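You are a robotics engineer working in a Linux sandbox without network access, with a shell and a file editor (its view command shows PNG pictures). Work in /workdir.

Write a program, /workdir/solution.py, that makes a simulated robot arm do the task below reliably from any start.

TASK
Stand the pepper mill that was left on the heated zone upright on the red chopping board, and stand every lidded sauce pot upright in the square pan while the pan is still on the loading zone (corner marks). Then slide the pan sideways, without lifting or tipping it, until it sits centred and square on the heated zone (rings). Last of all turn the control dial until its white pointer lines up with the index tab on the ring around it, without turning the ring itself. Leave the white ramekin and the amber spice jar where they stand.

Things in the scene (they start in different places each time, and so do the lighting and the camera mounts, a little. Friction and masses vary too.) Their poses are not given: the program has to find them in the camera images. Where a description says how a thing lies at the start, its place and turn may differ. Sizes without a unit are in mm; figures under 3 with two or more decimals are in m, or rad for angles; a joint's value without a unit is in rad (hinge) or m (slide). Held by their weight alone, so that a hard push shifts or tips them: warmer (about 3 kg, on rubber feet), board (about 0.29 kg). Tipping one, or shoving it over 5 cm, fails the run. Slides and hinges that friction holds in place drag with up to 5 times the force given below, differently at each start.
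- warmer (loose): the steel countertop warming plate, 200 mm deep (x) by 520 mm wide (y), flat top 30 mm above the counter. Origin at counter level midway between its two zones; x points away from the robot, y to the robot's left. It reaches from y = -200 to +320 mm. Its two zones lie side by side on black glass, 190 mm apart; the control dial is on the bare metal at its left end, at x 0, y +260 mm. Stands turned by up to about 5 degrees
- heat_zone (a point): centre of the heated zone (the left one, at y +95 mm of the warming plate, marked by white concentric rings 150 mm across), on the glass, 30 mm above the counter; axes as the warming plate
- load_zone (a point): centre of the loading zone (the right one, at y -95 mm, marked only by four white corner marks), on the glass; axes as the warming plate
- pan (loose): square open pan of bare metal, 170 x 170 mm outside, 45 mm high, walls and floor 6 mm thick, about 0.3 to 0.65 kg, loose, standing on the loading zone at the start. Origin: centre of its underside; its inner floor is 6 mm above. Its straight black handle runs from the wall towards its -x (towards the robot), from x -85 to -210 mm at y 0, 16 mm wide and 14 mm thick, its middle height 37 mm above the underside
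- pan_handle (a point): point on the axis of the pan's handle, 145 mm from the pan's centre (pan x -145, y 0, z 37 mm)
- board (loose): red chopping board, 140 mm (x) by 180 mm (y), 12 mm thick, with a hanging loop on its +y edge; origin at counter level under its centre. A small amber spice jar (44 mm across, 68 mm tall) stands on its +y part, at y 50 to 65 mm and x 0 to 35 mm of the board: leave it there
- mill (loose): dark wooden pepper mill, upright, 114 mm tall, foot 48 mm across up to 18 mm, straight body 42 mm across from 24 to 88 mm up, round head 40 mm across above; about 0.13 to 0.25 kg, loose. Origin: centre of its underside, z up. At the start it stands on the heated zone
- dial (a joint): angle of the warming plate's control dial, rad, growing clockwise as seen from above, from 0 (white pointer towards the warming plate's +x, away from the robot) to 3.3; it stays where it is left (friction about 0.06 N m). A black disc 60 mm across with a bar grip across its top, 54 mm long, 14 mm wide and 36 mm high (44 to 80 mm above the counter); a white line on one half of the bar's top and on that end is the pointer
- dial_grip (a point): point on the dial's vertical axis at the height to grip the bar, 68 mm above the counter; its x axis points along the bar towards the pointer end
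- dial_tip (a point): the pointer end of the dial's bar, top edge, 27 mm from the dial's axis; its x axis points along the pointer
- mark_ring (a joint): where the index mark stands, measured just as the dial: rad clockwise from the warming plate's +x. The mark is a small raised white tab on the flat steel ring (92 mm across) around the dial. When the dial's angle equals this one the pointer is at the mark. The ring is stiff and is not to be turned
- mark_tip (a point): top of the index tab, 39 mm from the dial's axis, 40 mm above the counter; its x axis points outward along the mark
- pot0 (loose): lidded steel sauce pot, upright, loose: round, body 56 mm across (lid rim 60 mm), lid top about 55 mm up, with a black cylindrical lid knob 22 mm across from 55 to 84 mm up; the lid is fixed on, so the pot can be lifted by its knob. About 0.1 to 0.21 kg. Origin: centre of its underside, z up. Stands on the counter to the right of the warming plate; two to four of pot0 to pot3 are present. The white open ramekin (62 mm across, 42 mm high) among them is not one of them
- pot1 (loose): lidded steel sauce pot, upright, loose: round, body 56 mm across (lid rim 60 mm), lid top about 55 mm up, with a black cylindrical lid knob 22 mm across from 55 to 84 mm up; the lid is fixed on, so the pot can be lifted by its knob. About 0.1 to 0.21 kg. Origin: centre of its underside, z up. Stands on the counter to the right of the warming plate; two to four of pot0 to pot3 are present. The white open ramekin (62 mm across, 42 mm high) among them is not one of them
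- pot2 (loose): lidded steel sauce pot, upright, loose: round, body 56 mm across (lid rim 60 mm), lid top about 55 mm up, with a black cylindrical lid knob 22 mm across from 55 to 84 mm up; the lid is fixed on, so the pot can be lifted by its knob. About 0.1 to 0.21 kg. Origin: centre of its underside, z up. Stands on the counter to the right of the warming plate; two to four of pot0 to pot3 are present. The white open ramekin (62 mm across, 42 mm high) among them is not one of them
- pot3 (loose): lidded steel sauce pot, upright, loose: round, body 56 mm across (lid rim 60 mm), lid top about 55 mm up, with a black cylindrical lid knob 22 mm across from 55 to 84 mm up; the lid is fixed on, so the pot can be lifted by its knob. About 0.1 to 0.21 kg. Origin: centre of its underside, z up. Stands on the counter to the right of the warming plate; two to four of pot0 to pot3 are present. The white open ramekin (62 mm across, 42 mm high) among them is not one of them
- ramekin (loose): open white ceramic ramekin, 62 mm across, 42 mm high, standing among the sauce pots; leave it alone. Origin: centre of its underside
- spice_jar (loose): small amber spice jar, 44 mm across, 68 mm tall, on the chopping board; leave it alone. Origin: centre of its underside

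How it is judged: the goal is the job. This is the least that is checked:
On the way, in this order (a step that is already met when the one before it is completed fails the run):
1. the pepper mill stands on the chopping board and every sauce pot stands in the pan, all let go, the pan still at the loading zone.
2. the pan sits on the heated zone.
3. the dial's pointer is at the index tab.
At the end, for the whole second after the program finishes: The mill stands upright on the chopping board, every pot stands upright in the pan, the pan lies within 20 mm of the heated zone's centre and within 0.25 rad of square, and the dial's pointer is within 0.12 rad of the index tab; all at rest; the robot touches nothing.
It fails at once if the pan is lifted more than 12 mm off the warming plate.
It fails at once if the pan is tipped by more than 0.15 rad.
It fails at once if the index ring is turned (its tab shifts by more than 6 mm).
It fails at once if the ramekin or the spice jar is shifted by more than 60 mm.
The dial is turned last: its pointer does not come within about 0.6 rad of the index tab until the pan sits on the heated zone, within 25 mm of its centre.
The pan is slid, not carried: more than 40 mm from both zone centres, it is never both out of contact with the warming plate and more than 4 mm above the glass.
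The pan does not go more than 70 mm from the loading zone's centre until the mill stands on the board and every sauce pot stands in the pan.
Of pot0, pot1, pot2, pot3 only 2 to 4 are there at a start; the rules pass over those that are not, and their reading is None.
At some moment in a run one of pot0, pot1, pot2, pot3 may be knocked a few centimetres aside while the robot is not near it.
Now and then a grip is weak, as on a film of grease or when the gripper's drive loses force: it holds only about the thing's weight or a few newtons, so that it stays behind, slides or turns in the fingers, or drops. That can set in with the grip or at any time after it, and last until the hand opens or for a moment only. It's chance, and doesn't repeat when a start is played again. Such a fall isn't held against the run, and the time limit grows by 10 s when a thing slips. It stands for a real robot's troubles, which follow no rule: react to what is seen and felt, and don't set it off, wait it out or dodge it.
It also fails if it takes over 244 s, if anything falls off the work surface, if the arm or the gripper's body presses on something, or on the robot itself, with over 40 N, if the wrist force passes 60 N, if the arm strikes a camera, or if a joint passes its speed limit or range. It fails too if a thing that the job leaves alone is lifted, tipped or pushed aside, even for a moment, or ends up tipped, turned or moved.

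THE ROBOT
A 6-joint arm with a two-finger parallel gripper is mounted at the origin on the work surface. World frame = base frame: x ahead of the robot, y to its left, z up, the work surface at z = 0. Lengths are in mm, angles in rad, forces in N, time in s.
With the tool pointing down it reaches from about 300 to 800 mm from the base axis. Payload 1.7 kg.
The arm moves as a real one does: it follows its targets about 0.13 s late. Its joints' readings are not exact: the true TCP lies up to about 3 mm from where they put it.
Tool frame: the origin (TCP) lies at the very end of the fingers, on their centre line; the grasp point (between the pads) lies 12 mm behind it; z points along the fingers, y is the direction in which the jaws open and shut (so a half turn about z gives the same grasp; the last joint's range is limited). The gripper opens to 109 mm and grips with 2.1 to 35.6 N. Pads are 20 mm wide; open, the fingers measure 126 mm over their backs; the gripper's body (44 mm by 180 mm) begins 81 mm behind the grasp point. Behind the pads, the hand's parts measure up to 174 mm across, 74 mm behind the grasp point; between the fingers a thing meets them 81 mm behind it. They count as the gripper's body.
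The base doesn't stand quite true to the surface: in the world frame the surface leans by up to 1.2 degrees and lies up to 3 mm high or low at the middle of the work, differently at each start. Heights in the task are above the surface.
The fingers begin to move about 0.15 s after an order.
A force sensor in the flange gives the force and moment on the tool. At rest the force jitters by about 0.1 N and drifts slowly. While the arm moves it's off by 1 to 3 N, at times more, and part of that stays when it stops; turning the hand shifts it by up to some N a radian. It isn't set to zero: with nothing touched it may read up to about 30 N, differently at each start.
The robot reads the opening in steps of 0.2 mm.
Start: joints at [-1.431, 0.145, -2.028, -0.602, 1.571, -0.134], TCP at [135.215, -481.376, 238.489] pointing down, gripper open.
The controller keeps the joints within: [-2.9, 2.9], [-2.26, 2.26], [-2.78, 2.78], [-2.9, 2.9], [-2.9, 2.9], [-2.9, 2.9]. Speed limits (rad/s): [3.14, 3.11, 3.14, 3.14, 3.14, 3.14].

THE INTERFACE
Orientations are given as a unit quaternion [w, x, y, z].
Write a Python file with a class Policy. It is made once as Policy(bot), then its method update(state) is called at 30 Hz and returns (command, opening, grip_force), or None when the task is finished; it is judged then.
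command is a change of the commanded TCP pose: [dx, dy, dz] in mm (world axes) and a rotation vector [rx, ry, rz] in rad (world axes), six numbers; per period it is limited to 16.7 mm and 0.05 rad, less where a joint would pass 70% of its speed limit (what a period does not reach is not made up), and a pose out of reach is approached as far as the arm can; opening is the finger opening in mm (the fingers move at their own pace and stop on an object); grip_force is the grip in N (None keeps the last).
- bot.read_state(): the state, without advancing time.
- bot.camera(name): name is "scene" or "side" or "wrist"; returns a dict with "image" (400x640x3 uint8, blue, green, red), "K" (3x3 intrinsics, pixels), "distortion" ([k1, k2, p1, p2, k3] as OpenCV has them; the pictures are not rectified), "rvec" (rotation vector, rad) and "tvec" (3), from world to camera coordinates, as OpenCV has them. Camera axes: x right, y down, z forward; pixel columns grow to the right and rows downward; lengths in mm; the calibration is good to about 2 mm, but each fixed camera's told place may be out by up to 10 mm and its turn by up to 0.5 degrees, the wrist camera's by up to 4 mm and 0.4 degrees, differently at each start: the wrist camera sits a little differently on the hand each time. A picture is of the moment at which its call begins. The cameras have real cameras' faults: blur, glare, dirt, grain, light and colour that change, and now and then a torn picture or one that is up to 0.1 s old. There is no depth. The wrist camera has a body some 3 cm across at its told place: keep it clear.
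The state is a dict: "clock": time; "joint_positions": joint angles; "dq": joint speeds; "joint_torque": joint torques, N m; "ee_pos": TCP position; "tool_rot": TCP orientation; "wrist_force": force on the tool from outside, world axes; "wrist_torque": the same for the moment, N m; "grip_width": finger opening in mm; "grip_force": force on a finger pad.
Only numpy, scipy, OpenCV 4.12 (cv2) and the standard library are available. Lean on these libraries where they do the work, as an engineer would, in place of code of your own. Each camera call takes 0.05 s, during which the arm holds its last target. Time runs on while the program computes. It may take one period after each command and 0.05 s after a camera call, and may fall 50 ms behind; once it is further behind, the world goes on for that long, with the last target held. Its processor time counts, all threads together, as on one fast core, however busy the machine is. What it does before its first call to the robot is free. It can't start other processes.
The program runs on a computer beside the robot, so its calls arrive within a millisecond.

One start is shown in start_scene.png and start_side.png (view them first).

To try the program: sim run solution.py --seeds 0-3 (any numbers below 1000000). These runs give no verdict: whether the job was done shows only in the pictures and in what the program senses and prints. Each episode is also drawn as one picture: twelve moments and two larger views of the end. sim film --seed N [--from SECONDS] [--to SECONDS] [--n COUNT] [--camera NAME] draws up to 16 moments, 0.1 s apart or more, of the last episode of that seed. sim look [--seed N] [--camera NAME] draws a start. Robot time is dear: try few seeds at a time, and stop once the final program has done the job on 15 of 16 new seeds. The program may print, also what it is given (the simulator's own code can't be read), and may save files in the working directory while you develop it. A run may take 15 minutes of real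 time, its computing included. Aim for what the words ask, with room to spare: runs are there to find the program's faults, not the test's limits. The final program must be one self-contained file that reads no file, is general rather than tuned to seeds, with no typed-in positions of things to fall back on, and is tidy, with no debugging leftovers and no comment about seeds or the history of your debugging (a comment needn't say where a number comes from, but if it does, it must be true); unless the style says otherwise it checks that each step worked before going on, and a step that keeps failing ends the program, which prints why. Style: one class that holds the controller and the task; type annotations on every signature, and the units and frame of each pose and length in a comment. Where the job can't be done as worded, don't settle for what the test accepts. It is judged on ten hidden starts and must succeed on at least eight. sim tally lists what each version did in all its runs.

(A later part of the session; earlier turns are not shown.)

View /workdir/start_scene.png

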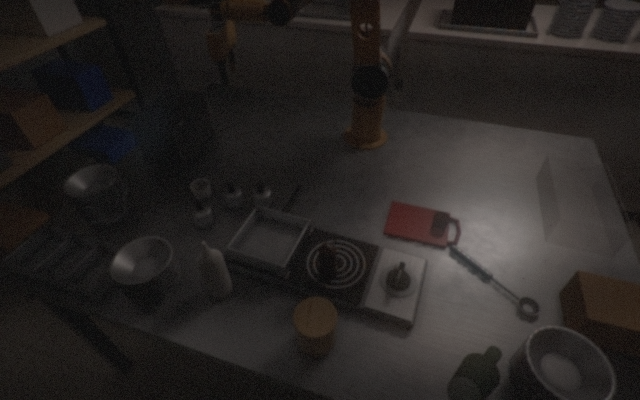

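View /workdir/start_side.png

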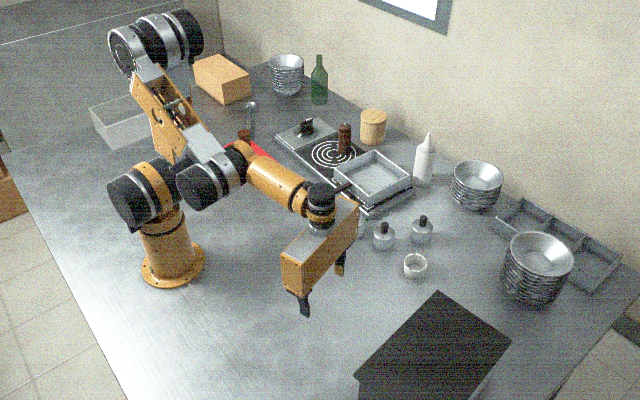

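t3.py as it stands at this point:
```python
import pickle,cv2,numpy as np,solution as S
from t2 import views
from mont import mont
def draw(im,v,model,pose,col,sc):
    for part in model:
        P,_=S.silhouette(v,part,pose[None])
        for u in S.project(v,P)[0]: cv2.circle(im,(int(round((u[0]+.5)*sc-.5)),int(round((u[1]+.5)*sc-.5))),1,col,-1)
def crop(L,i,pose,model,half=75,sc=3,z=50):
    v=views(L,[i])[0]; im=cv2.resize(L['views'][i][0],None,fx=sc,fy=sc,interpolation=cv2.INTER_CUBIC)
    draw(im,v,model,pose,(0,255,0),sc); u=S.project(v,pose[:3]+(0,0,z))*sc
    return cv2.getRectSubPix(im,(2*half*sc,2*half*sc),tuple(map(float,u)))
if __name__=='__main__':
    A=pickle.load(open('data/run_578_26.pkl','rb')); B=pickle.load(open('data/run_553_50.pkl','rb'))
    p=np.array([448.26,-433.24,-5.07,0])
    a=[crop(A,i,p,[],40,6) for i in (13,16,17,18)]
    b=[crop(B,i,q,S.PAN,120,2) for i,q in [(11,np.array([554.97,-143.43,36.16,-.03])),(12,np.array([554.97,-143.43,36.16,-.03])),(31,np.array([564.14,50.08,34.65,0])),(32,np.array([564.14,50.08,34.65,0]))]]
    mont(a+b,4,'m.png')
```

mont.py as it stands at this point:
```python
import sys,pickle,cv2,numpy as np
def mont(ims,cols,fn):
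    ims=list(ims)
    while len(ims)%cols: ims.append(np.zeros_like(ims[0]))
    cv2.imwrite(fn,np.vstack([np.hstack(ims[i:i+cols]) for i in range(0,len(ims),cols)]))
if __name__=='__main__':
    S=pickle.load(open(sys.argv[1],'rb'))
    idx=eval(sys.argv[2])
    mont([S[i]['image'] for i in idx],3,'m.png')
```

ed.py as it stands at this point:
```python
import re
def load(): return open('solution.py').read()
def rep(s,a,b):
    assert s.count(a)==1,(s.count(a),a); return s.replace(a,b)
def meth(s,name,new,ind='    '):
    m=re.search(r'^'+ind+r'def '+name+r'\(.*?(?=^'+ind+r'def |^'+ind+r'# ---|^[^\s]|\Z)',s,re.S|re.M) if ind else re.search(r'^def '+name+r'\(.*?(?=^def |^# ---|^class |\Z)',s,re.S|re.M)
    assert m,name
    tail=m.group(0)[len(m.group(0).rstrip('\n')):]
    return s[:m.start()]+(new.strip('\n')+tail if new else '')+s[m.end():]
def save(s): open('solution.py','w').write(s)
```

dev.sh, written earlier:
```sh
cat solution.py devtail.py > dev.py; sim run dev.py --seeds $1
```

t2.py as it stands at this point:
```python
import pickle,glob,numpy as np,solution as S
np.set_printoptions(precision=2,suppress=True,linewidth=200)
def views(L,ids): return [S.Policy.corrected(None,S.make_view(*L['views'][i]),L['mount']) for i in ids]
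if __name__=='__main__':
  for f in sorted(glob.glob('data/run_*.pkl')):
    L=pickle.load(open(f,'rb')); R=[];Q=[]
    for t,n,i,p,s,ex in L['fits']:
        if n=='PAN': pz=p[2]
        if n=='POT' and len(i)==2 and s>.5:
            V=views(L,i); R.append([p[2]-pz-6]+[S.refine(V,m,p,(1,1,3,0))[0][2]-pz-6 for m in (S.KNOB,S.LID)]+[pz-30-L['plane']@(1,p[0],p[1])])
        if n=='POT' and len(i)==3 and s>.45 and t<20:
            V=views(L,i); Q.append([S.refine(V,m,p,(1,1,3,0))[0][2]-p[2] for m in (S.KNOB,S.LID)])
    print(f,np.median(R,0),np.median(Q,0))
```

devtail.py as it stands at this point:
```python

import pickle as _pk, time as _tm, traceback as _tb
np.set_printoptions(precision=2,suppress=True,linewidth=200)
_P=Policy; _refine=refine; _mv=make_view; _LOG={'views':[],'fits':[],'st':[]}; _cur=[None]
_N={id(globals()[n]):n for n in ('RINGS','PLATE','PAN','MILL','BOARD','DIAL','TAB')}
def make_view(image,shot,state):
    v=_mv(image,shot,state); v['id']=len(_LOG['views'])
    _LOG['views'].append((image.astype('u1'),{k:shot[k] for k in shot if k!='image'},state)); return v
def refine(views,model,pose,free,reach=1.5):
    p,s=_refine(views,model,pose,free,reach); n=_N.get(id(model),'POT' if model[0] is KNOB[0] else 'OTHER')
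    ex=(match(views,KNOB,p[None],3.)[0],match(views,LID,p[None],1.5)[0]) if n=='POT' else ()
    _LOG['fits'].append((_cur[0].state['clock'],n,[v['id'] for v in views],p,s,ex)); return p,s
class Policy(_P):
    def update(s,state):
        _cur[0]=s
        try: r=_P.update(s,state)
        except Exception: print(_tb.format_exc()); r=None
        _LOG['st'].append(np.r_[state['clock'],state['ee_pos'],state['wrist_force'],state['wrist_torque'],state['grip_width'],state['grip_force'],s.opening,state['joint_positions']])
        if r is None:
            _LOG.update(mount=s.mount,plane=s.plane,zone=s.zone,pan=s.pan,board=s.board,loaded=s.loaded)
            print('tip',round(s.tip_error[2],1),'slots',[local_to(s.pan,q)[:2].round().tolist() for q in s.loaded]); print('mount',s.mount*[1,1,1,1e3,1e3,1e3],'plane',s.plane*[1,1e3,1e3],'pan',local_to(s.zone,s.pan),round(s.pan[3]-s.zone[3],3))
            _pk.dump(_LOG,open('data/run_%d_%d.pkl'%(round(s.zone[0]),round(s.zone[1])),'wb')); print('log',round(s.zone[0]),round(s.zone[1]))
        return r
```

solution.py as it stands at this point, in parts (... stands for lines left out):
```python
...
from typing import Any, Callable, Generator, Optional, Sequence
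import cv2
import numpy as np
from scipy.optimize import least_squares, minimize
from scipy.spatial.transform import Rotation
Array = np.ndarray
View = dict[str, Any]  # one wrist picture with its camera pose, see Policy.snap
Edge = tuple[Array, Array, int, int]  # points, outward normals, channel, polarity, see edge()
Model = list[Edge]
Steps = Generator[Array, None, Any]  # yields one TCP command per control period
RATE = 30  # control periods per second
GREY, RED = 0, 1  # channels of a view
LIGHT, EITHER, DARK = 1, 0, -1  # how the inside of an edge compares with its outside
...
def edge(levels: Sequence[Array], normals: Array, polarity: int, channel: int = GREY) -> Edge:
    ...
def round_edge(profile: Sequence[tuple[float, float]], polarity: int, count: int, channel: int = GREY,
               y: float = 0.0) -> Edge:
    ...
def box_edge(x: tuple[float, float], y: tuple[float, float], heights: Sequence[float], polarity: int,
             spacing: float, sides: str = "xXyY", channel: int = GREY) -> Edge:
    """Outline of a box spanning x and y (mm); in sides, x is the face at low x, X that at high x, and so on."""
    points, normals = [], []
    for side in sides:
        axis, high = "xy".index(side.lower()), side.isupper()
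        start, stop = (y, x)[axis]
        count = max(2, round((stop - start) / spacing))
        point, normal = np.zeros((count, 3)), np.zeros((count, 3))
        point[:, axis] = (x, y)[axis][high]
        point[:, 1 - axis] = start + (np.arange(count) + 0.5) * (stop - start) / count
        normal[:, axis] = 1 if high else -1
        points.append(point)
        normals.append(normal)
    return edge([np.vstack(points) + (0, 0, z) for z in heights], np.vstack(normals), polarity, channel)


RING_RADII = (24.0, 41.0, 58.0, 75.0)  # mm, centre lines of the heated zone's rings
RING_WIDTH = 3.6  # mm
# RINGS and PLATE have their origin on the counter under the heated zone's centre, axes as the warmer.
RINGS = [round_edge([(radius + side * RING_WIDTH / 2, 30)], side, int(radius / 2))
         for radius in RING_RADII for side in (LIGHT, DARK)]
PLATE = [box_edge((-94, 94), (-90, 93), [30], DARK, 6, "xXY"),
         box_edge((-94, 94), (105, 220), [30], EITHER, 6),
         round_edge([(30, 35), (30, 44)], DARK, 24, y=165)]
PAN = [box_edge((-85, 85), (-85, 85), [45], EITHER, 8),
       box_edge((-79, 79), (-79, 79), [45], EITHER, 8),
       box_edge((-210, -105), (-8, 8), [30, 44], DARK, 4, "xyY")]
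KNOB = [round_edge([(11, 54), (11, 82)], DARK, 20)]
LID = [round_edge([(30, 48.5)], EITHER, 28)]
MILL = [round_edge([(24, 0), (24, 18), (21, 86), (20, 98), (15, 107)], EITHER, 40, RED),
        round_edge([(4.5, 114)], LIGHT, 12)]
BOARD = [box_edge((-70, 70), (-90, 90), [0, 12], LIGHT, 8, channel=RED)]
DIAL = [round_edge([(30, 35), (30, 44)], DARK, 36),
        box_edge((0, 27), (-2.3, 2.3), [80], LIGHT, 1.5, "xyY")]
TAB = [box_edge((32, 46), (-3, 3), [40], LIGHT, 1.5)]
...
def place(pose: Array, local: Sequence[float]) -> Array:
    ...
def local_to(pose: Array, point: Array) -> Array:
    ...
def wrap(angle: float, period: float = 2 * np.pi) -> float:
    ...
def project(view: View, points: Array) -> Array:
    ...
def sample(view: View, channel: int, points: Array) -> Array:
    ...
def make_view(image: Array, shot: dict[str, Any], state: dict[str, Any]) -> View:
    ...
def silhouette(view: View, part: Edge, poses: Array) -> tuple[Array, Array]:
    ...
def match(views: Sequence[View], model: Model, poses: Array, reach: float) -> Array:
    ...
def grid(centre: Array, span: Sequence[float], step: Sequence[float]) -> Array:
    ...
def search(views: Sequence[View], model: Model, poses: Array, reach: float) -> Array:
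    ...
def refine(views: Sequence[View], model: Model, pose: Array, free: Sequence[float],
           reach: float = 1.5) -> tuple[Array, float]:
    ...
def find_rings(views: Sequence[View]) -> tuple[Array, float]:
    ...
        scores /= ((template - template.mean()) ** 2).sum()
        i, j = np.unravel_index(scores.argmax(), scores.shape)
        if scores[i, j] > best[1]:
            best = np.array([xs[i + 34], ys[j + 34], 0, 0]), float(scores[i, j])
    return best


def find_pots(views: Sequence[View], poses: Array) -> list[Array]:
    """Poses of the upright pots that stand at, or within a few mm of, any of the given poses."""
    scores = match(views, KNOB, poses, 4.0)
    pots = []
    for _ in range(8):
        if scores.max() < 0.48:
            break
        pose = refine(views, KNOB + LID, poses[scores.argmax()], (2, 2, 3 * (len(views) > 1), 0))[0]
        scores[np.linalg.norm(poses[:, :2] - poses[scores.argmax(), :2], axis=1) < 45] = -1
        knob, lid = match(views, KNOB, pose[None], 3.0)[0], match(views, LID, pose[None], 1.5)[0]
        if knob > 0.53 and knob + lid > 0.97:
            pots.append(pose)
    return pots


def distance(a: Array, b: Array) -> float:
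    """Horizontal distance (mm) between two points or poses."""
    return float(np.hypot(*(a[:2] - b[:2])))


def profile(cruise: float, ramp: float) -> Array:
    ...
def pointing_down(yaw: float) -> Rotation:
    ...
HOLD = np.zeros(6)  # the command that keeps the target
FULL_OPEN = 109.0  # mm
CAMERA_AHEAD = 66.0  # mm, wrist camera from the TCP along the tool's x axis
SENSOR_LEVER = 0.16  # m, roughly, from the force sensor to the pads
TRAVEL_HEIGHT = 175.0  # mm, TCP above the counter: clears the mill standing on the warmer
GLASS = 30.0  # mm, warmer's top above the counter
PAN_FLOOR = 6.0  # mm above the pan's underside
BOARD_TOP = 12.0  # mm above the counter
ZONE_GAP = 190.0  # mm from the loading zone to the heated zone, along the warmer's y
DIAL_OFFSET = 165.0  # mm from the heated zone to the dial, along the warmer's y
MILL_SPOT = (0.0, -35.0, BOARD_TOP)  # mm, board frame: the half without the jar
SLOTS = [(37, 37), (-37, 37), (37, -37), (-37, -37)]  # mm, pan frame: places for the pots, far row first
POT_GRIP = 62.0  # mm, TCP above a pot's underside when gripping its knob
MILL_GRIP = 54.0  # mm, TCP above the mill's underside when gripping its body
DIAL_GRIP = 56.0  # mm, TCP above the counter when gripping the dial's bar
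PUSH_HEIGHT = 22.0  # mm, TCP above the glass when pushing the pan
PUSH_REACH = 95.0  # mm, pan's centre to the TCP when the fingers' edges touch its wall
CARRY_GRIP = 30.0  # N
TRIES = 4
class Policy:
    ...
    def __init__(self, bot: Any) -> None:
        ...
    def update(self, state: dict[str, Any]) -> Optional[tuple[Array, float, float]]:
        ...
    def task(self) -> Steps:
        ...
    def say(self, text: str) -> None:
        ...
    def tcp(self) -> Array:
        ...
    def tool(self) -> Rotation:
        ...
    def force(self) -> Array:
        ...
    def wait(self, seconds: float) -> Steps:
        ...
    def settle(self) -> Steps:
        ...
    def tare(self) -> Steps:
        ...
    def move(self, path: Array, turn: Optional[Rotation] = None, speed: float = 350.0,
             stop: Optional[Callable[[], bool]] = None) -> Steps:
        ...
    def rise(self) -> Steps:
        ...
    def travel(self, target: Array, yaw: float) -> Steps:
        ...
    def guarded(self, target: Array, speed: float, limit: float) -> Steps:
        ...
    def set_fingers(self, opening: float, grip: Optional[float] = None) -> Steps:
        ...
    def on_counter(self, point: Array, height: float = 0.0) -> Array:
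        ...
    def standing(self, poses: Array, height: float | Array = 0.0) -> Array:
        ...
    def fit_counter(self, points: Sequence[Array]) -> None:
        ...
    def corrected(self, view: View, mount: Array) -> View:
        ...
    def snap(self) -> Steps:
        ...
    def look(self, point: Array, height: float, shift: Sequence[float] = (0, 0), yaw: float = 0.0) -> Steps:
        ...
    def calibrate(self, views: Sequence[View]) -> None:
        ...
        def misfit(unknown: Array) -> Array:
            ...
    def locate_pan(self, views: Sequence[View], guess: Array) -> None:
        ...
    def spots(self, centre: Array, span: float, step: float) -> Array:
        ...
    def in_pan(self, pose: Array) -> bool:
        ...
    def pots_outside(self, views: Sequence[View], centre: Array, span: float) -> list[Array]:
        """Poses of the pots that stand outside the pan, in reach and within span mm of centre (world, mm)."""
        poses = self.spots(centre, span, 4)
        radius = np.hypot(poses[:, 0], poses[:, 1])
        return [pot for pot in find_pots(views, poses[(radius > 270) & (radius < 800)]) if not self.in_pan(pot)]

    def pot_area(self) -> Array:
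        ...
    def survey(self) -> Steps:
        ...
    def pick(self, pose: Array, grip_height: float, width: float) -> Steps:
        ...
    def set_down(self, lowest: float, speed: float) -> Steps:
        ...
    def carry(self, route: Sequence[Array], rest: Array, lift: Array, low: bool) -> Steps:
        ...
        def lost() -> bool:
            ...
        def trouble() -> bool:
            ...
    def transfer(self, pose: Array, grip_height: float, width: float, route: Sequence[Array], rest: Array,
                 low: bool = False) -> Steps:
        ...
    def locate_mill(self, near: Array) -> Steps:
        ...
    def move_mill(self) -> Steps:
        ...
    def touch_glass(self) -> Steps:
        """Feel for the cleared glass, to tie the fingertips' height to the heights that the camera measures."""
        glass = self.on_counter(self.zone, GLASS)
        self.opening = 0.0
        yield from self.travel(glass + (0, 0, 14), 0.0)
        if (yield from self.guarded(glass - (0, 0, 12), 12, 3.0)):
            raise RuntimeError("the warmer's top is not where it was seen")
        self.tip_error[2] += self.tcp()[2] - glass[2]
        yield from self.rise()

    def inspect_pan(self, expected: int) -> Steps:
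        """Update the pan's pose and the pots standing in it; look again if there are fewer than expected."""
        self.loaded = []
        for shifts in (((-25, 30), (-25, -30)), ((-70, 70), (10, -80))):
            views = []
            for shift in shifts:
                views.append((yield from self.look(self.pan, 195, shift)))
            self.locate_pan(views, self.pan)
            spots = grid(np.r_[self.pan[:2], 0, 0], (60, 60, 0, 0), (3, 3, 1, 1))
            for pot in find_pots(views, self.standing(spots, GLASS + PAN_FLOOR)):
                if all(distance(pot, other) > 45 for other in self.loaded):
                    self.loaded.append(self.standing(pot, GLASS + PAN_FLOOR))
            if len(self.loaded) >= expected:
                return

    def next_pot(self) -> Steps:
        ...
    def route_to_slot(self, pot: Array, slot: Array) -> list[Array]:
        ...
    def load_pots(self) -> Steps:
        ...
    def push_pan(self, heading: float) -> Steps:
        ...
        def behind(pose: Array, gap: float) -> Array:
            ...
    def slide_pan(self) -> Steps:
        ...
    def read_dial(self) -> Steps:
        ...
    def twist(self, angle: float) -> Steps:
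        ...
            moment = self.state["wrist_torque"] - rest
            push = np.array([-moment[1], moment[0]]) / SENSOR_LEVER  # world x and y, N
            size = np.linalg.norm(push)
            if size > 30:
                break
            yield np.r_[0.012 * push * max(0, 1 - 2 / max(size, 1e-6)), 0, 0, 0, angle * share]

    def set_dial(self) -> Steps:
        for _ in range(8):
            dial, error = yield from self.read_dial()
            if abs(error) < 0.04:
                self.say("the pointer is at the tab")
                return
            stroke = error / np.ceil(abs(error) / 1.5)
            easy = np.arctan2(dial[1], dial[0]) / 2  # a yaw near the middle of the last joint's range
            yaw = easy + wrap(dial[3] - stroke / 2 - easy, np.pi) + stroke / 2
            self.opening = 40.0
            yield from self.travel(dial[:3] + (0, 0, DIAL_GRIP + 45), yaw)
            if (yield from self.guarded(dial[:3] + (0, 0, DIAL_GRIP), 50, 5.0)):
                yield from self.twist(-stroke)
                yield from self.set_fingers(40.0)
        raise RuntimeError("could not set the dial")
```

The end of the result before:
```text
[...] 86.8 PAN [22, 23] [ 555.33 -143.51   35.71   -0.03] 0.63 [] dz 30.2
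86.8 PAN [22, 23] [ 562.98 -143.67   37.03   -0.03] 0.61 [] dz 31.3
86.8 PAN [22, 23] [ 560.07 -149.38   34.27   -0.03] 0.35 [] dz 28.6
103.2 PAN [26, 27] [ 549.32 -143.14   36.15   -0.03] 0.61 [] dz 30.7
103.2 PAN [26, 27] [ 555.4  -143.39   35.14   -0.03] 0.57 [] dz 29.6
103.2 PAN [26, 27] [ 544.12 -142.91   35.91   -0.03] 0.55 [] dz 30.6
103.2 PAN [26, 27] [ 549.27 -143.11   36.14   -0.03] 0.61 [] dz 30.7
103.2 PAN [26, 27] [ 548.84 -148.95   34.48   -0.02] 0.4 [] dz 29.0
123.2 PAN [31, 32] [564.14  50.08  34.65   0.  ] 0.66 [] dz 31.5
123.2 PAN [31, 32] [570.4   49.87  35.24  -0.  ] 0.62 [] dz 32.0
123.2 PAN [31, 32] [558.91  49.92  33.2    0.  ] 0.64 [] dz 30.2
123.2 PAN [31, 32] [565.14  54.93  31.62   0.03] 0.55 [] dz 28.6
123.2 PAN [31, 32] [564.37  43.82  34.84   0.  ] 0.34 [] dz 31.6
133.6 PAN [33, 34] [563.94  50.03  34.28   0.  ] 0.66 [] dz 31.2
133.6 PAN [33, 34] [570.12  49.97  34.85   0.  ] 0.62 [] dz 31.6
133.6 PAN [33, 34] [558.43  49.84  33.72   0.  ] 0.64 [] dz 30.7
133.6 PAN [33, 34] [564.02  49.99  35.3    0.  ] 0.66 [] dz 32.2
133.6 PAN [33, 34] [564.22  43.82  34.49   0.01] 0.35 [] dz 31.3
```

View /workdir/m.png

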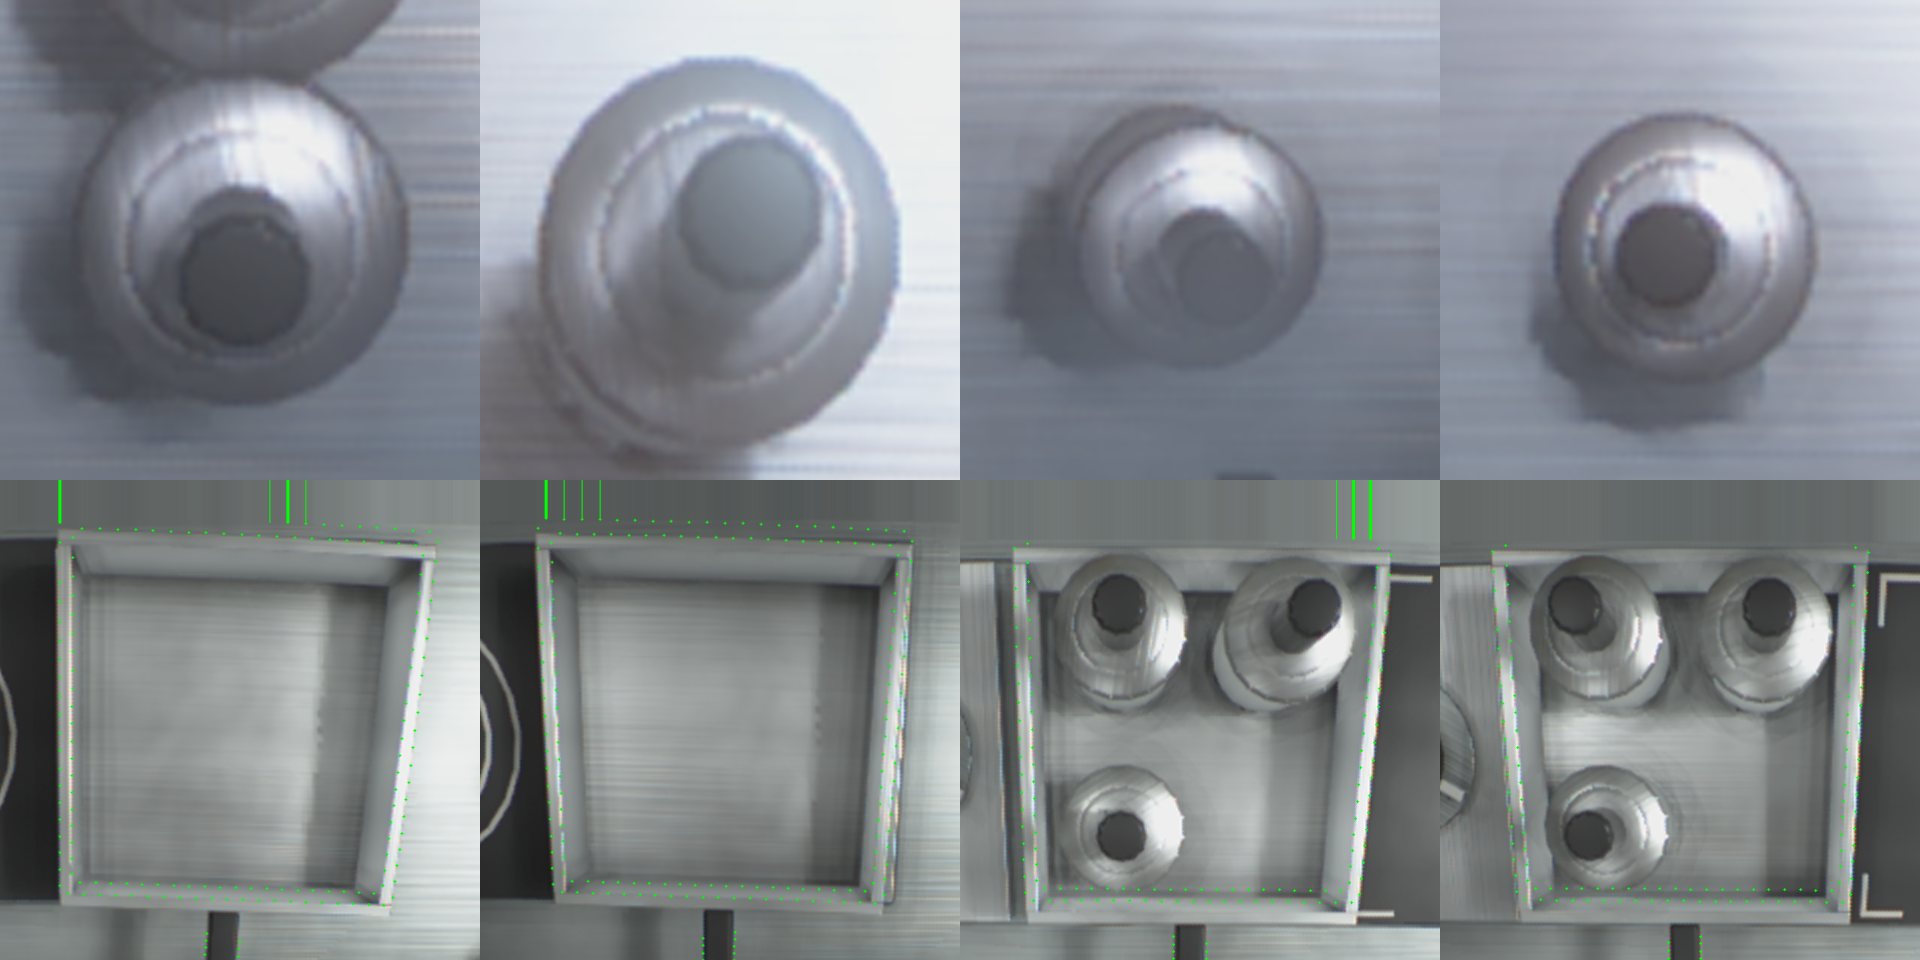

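```bash
cd /workdir; cat > t4.py <<'E'
import pickle,glob,cv2,numpy as np,solution as S
from t2 import views
from t3 import crop
from mont import mont
from scipy.spatial.transform import Rotation as Rot
TOP=[S.round_edge([(11,82)],S.DARK,20)]
R=[]
for f in sorted(glob.glob('data/run_*.pkl')):
    L=pickle.load(open(f,'rb')); P=object.__new__(S.Policy); P.zone,P.pan,P.board,P.plane=L['zone'],L['pan'].copy(),L['board'],L['plane']
    P.pan[:3]=S.place(P.zone,(0,-190,30))
    pans=[x for x in L['fits'] if x[1]=='PAN']; P.pan=pans[0][3]
    for i,(im,sh,st) in enumerate(L['views']):
        if st['ee_pos'][1]>-60: continue
        V=views(L,[i]); poses=P.spots(V[0]['eye']-(40,0,0),170,4); r=np.hypot(*poses[:,:2].T); poses=poses[(r>270)&(r<800)]
        sc=S.match(V,S.KNOB,poses,4.)
        while sc.max()>.38:
            p=poses[sc.argmax()]; sc[np.linalg.norm(poses[:,:2]-p[:2],axis=1)<45]=-1
            q=S.refine(V,S.KNOB+TOP+S.LID,p,(2,2,0,0))[0]
            R.append((f,i,q,[S.match(V,m,q[None],r)[0] for m,r in((S.KNOB,3),(S.KNOB,1.5),(TOP,1.5),(S.LID,1.5))],crop(L,i,q,[],40,2)))
F=np.array([r[3] for r in R]); key=F[:,1]+F[:,2]+F[:,3]; o=np.argsort(-key); print(len(o),np.histogram(key,np.arange(0,2.2,.1)))
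sel=[k for k in o if key[k]<1.45][:96]; ims=[]
for k in sel:
    im=R[k][4].copy(); cv2.putText(im,'%.2f'%key[k],(2,14),0,.5,(0,255,0),1); cv2.putText(im,' '.join('%d'%(100*x) for x in F[k]),(2,154),0,.5,(0,255,255),1); ims.append(im)
mont(ims,12,'m.png')
E
python3 t4.py
```

View /workdir/m.png

```text
933 (array([  0,   0,   0,   4,  20,  23,  75, 142, 173, 138, 101,  75,  13,  18,   8,  24,   9,  18,  37,  29,  16]), array([0. , 0.1, 0.2, 0.3, 0.4, 0.5, 0.6, 0.7, 0.8, 0.9, 1. , 1.1, 1.2, 1.3, 1.4, 1.5, 1.6, 1.7, 1.8, 1.9, 2. , 2.1]))
```

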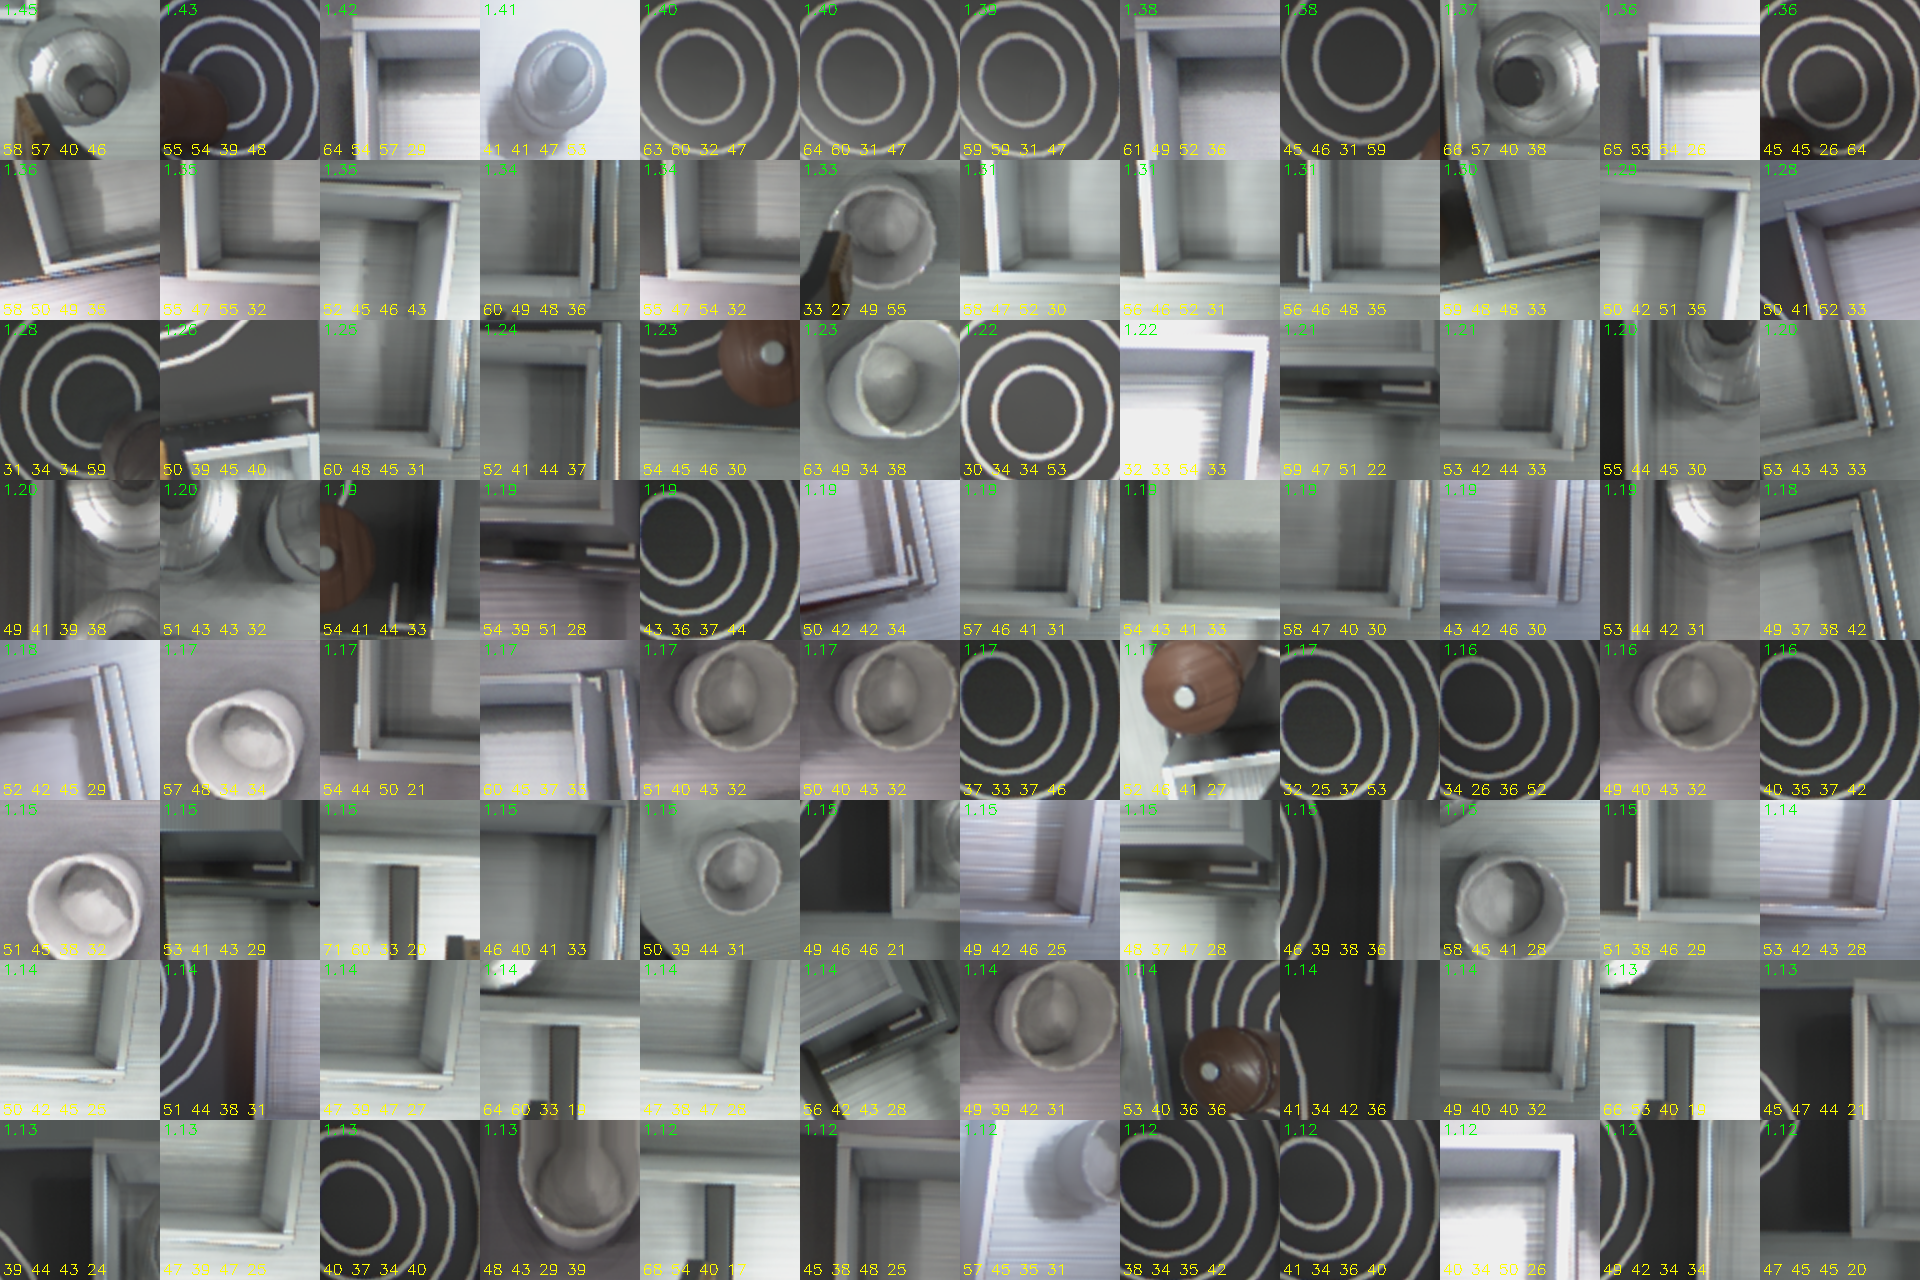

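```bash
cd /workdir; python3 - <<'E'
from ed import *
s=load()
s=rep(s,"def grid(",'''def roundness(view: View, model: Model, pose: Array) -> float:
    """How well the picture's edges run along the model's, whatever their contrast: 0 by chance, at most 1."""
    shares = []
    for part in model:
        points, normals = silhouette(view, part, pose[None])
        across, along = (sample(view, part[2], points - 1.5 * way) - sample(view, part[2], points + 1.5 * way)
                         for way in (normals, np.cross(normals, np.float32([0, 0, 1]))))
        agreeing = np.maximum(across * part[3], 0) if part[3] else across
        shares.append(np.nan_to_num((agreeing ** 2 - along ** 2) / (across ** 2 + along ** 2 + 0.06)).mean())
    return float(np.mean(shares))


def grid(''')
save(s)
t=open('t4.py').read()
t=t.replace("[S.match(V,m,q[None],r)[0] for m,r in((S.KNOB,3),(S.KNOB,1.5),(TOP,1.5),(S.LID,1.5))]","[S.match(V,S.KNOB,q[None],3)[0]]+[S.roundness(V[0],m,q) for m in (S.KNOB,TOP,S.LID)]").replace("key=F[:,1]+F[:,2]+F[:,3]","key=F[:,1:].mean(1)").replace("np.arange(0,2.2,.1)","np.arange(0,1,.05)").replace("key[k]<1.45][:96]","key[k]<.66][:72]")
open('t4.py','w').write(t)
E
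python3 t4.py
```

View /workdir/m.png

```text
933 (array([135, 153, 139,  85,  52,  32,  23,   6,   7,   5,  10,  16,   3,   4,  19,  26,  38,  33,   2]), array([0.  , 0.05, 0.1 , 0.15, 0.2 , 0.25, 0.3 , 0.35, 0.4 , 0.45, 0.5 , 0.55, 0.6 , 0.65, 0.7 , 0.75, 0.8 , 0.85, 0.9 , 0.95]))
```

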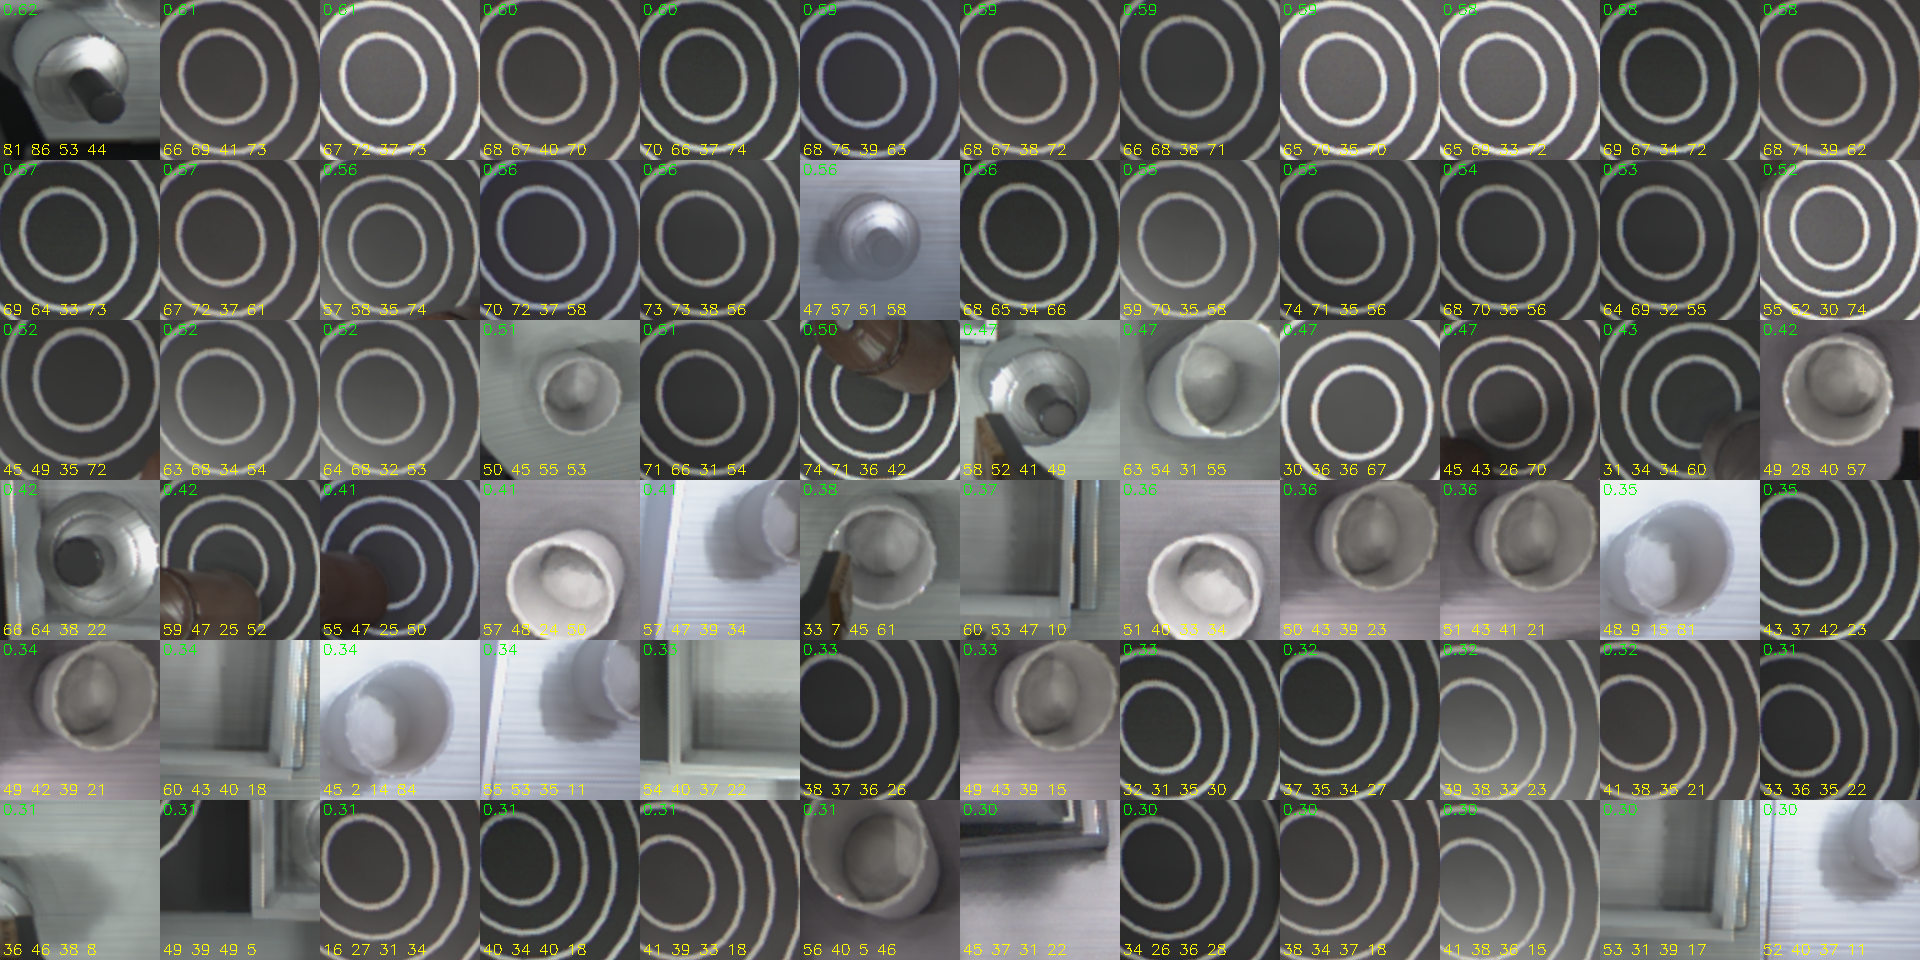

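```bash
cd /workdir; python3 - <<'E'
from ed import *
s=load()
s=meth(s,'find_pots','''
def find_pots(views: Sequence[View], poses: Array) -> list[Array]:
    """Poses of the upright pots that stand at, or within a few mm of, any of the given poses."""
    scores = match(views, KNOB, poses, 4.0)
    pots = []
    for _ in range(12):
        if not len(poses) or scores.max() < 0.35:
            break
        pose = poses[scores.argmax()]
        scores[np.linalg.norm(poses[:, :2] - pose[:2], axis=1) < 35] = -1
        pose = search(views, POT, grid(pose, (4.5, 4.5, 0, 0), (1.5, 1.5, 1, 1)), 2.0)
        pose = refine(views, POT, pose, (1, 1, 3 * (len(views) > 1), 0))[0]
        if max(roundness(view, POT, pose) for view in views) > 0.58 and all(distance(pose, pot) > 45 for pot in pots):
            pots.append(pose)
    return pots
''',ind='')
s=rep(s,"LID = [round_edge([(30, 48.5)], EITHER, 28)]","POT = [*KNOB, round_edge([(11, 82)], DARK, 20), round_edge([(30, 48.5)], EITHER, 28)]")
s=rep(s,"""       box_edge((-210, -105)""","""       box_edge((-85, 85), (-6, 6), [45], LIGHT, 1, "x"),
       box_edge((-210, -105)""")
s=rep(s,"""        return [pot for pot in find_pots(views, poses[(radius > 270) & (radius < 800)]) if not self.in_pan(pot)]""",
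"""        off_rings = np.linalg.norm(poses[:, :2] - self.zone[:2], axis=1) > 80
        poses = poses[(radius > 270) & (radius < 800) & off_rings]
        return [pot for pot in find_pots(views, poses) if not self.in_pan(pot)]""")
s=rep(s,"(((-25, 30), (-25, -30)), ((-70, 70), (10, -80)))","(((5, 30), (5, -30)), ((-15, 70), (25, -70)))")
s=rep(s,"self.look(self.pan, 195, shift)","self.look(self.pan, 220, shift)")
s=rep(s,"glass - (0, 0, 12), 12, 3.0","glass - (0, 0, 12), 9, 3.0")
s=meth(s,'next_pot','''
    def locate_pot(self, near: Array) -> Steps:
        """Return the pose, seen from close above, of the pot last known near that point (world, mm), or None."""
        for shift in ((0, 0), (-25, 25), (15, -25)):
            view = yield from self.look(near, TRAVEL_HEIGHT, shift)
            pots = [pot for pot in self.pots_outside([view], near, 90)
                    if all(distance(pot, other) > 15 for other in self.waiting)]
            if pots:
                pot = min(pots, key=lambda pot: distance(pot, near))
                if distance(pot, near) < 15:
                    return pot
                self.say("a pot is not where it was")
                near = pot
        return None

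    def next_pot(self) -> Steps:
        """Return the pose of a pot that stands outside the pan; None if a fresh search shows none."""
        for rescan in (False, True):
            if rescan:
                views = []
                for shift in ((70, 40), (0, -70), (-100, 40)):
                    views.append((yield from self.look(self.pot_area(), 270, shift)))
                self.waiting = self.pots_outside(views, self.pot_area(), 300)
            self.waiting.sort(key=lambda pot: distance(pot, self.pan))
            while self.waiting:
                pot = yield from self.locate_pot(self.waiting.pop(0))
                if pot is not None:
                    return pot
        return None
''')
s=meth(s,'read_dial','''
    def read_dial(self, guess: Array, first: bool) -> Steps:
        """Return the dial's pose (x axis along the pointer) and the views used; only a first reading fits its height."""
        for shifts in (((-25, -20), (0, 25)), ((20, -25), (-20, 40))):
            views = []
            for shift in shifts:
                views.append((yield from self.look(guess, TRAVEL_HEIGHT, shift)))
            dial = search(views, DIAL, grid(guess, (6, 6, 0, np.pi), (2, 2, 1, 0.08)), 2.0)
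            dial, score = refine(views, DIAL, dial, (1, 1, float(first), 0.04))
            if score > 0.45:
                return dial, views
        raise RuntimeError("cannot read the dial")
''')
s=meth(s,'set_dial','''
    def set_dial(self) -> Steps:
        """Turn the dial in strokes short enough for the wrist, reading it again after each."""
        dial, views = yield from self.read_dial(self.standing(np.r_[place(self.zone, (0, DIAL_OFFSET, 0)), 0]), True)
        middle = self.zone[3] - DIAL_TRAVEL / 2  # yaw of the pointer half way along its travel
        tab = search(views, TAB, grid(np.r_[dial[:3], middle], (0, 0, 0, DIAL_TRAVEL / 2), (1, 1, 1, 0.02)), 2.0)
        tab, score = refine(views, TAB, tab, (0, 0, 0, 0.02))
        if score < 0.3:
            raise RuntimeError("cannot find the index tab")
        for _ in range(7):
            error = tab[3] - middle - wrap(dial[3] - middle)  # rad, anticlockwise
            if abs(error) < 0.04:
                self.say("the pointer is at the tab")
                return
            stroke = error / np.ceil(abs(error) / 1.5)
            easy = np.arctan2(dial[1], dial[0]) / 2  # a yaw near the middle of the last joint's range
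            yaw = easy + wrap(dial[3] + stroke / 2 - easy, np.pi) - stroke / 2
            self.opening = 40.0
            yield from self.travel(self.on_counter(dial, DIAL_GRIP + 45), yaw)
            if (yield from self.guarded(self.on_counter(dial, DIAL_GRIP), 50, 5.0)):
                yield from self.twist(stroke)
                yield from self.set_fingers(40.0)
            dial, _ = yield from self.read_dial(dial, False)
        raise RuntimeError("could not set the dial")
''')
s=rep(s,"MILL_SPOT =","DIAL_TRAVEL = 3.3  # rad, clockwise from the warmer's x axis\nMILL_SPOT =")
save(s)
t=open('devtail.py').read()
t=rep(t,"ex=(match(views,KNOB,p[None],3.)[0],match(views,LID,p[None],1.5)[0])","ex=[roundness(v,POT,p) for v in views]")
open('devtail.py','w').write(t)
E
bash dev.sh 12; bash dev.sh 15-20
```

```text
seed 12: ran (146.53 s, 3.95 s of it while the program computed)
  peaks (forces smoothed over 0.04 s; joint_speed as a share of its limit): {'wrist_N': 16.42, 'joint_speed': 0.52}
  printed:
      15.7 s  warmer, board and 3 pots found
      21.9 s  the grip is weak
      39.3 s  the mill stands on the board
      57.3 s  the grip is weak
      83.4 s  a pot is not where it was
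     102.9 s  3 pots stand in the pan
     119.1 s  the pan sits on the heated zone
     145.2 s  the pointer is at the tab
     145.2 s  done
    tip 1.0 slots [[38.0, -39.0], [-38.0, 36.0], [38.0, 38.0]]
    mount [-1.52 -0.74 -0.18  0.15  2.23 -6.13] plane [ -7.01  18.74 -12.98] pan [-0.54 -0.55 28.62] 0.002
    log 553 50
seed 12 drawn, picture: /workdir/pics/film_25_12.png
1 run
seed 15: ran (130.22 s, 3.17 s of it while the program computed)
  peaks (forces smoothed over 0.04 s; joint_speed as a share of its limit): {'wrist_N': 16.85, 'joint_speed': 0.52}
  printed:
      16.4 s  warmer, board and 2 pots found
      32.1 s  the mill stands on the board
      59.1 s  a pot is not where it was
      77.6 s  2 pots stand in the pan
      93.7 s  the pan sits on the heated zone
     128.9 s  the pointer is at the tab
     128.9 s  done
    tip 0.8 slots [[-37.0, 36.0], [37.0, 37.0]]
    mount [ 0.71 -1.42 -0.31  3.27  4.27 -3.73] plane [-4.34  6.78 10.88] pan [-0.54  0.33 29.33] 0.004
    log 578 26
seed 16: ran (139.22 s, 4.13 s of it while the program computed)
  peaks (forces smoothed over 0.04 s; joint_speed as a share of its limit): {'wrist_N': 18.45, 'joint_speed': 0.52}
  printed:
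      16.3 s  warmer, board and 3 pots found
      31.3 s  the mill stands on the board
      93.7 s  3 pots stand in the pan
     111.9 s  the pan sits on the heated zone
     137.8 s  the pointer is at the tab
     137.8 s  done
    tip 1.3 slots [[38.0, -37.0], [-35.0, 39.0], [39.0, 38.0]]
    mount [-1.2  -3.48 -0.51  2.49 -1.54 -5.68] plane [  1.56   3.42 -12.13] pan [-0.29 -0.25 29.83] 0.002
    log 590 36
seed 17: ran (149.92 s, 3.92 s of it while the program computed)
  peaks (forces smoothed over 0.04 s; joint_speed as a share of its limit): {'wrist_N': 14.43, 'joint_speed': 0.45}
  printed:
      15.8 s  warmer, board and 4 pots found
      30.3 s  the mill stands on the board
      90.0 s  a pot is not where it was
     105.9 s  4 pots stand in the pan
     122.7 s  the pan sits on the heated zone
     148.6 s  the pointer is at the tab
     148.6 s  done
    tip 0.7 slots [[39.0, -38.0], [-37.0, -38.0], [39.0, 37.0], [-37.0, 37.0]]
    mount [-1.46  0.09  0.03 -1.39 -0.97 -9.5 ] plane [-2.09 10.17 13.72] pan [-1.49  0.91 29.4 ] 0.009
    log 630 125
seed 18: ran (146.57 s, 3.54 s of it while the program computed)
  peaks (forces smoothed over 0.04 s; joint_speed as a share of its limit): {'wrist_N': 15.44, 'joint_speed': 0.45}
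  printed:
      15.7 s  warmer, board and 4 pots found
      31.5 s  the mill stands on the board
      57.4 s  a pot is not where it was
     102.8 s  4 pots stand in the pan
     119.1 s  the pan sits on the heated zone
     145.2 s  the pointer is at the tab
     145.2 s  done
    tip 1.7 slots [[-37.0, -37.0], [39.0, 38.0], [38.0, -37.0], [-37.0, 38.0]]
    mount [-2.55 -3.74 -0.54  1.45  0.24 -7.59] plane [-4.73 15.18 -1.73] pan [-0.54 -0.07 28.22] 0.005
    log 558 0
seed 19: ran (169.53 s, 4.35 s of it while the program computed)
  peaks (forces smoothed over 0.04 s; joint_speed as a share of its limit): {'wrist_N': 17.34, 'joint_speed': 0.46}
  printed:
      16.9 s  warmer, board and 4 pots found
      23.1 s  the grip is weak
      41.0 s  the mill stands on the board
      52.1 s  a pot is not where it was
     115.3 s  4 pots stand in the pan
     132.7 s  the pan sits on the heated zone
     168.2 s  the pointer is at the tab
     168.2 s  done
    tip 2.4 slots [[37.0, -38.0], [-39.0, 38.0], [-38.0, -37.0], [37.0, 37.0]]
    mount [  0.21  -1.72  -0.37  -0.37   0.54 -10.11] plane [-10.07  19.3    9.99] pan [ 0.07 -0.01 28.96] 0.003
    log 588 155
seed 20: ran (149.07 s, 4.16 s of it while the program computed)
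  peaks (forces smoothed over 0.04 s; joint_speed as a share of its limit): {'wrist_N': 15.61, 'joint_speed': 0.45}
  printed:
      16.4 s  warmer, board and 4 pots found
      32.0 s  the mill stands on the board
     104.9 s  4 pots stand in the pan
     121.0 s  the pan sits on the heated zone
     147.8 s  the pointer is at the tab
     147.8 s  done
    tip 1.3 slots [[39.0, -37.0], [-37.0, 38.0], [38.0, 38.0], [-36.0, -38.0]]
    mount [-1.89 -1.68 -0.39  2.2   1.39 -3.96] plane [ -7.42  17.44 -13.15] pan [ 0.32 -0.32 29.24] 0.005
    log 596 72
seed 15 drawn, picture: /workdir/pics/film_31_15.png
seed 16 drawn, picture: /workdir/pics/film_31_16.png
seed 17 drawn, picture: /workdir/pics/film_31_17.png
seed 18 drawn, picture: /workdir/pics/film_31_18.png
seed 19 drawn, picture: /workdir/pics/film_31_19.png
seed 20 drawn, picture: /workdir/pics/film_31_20.png
6 run
```

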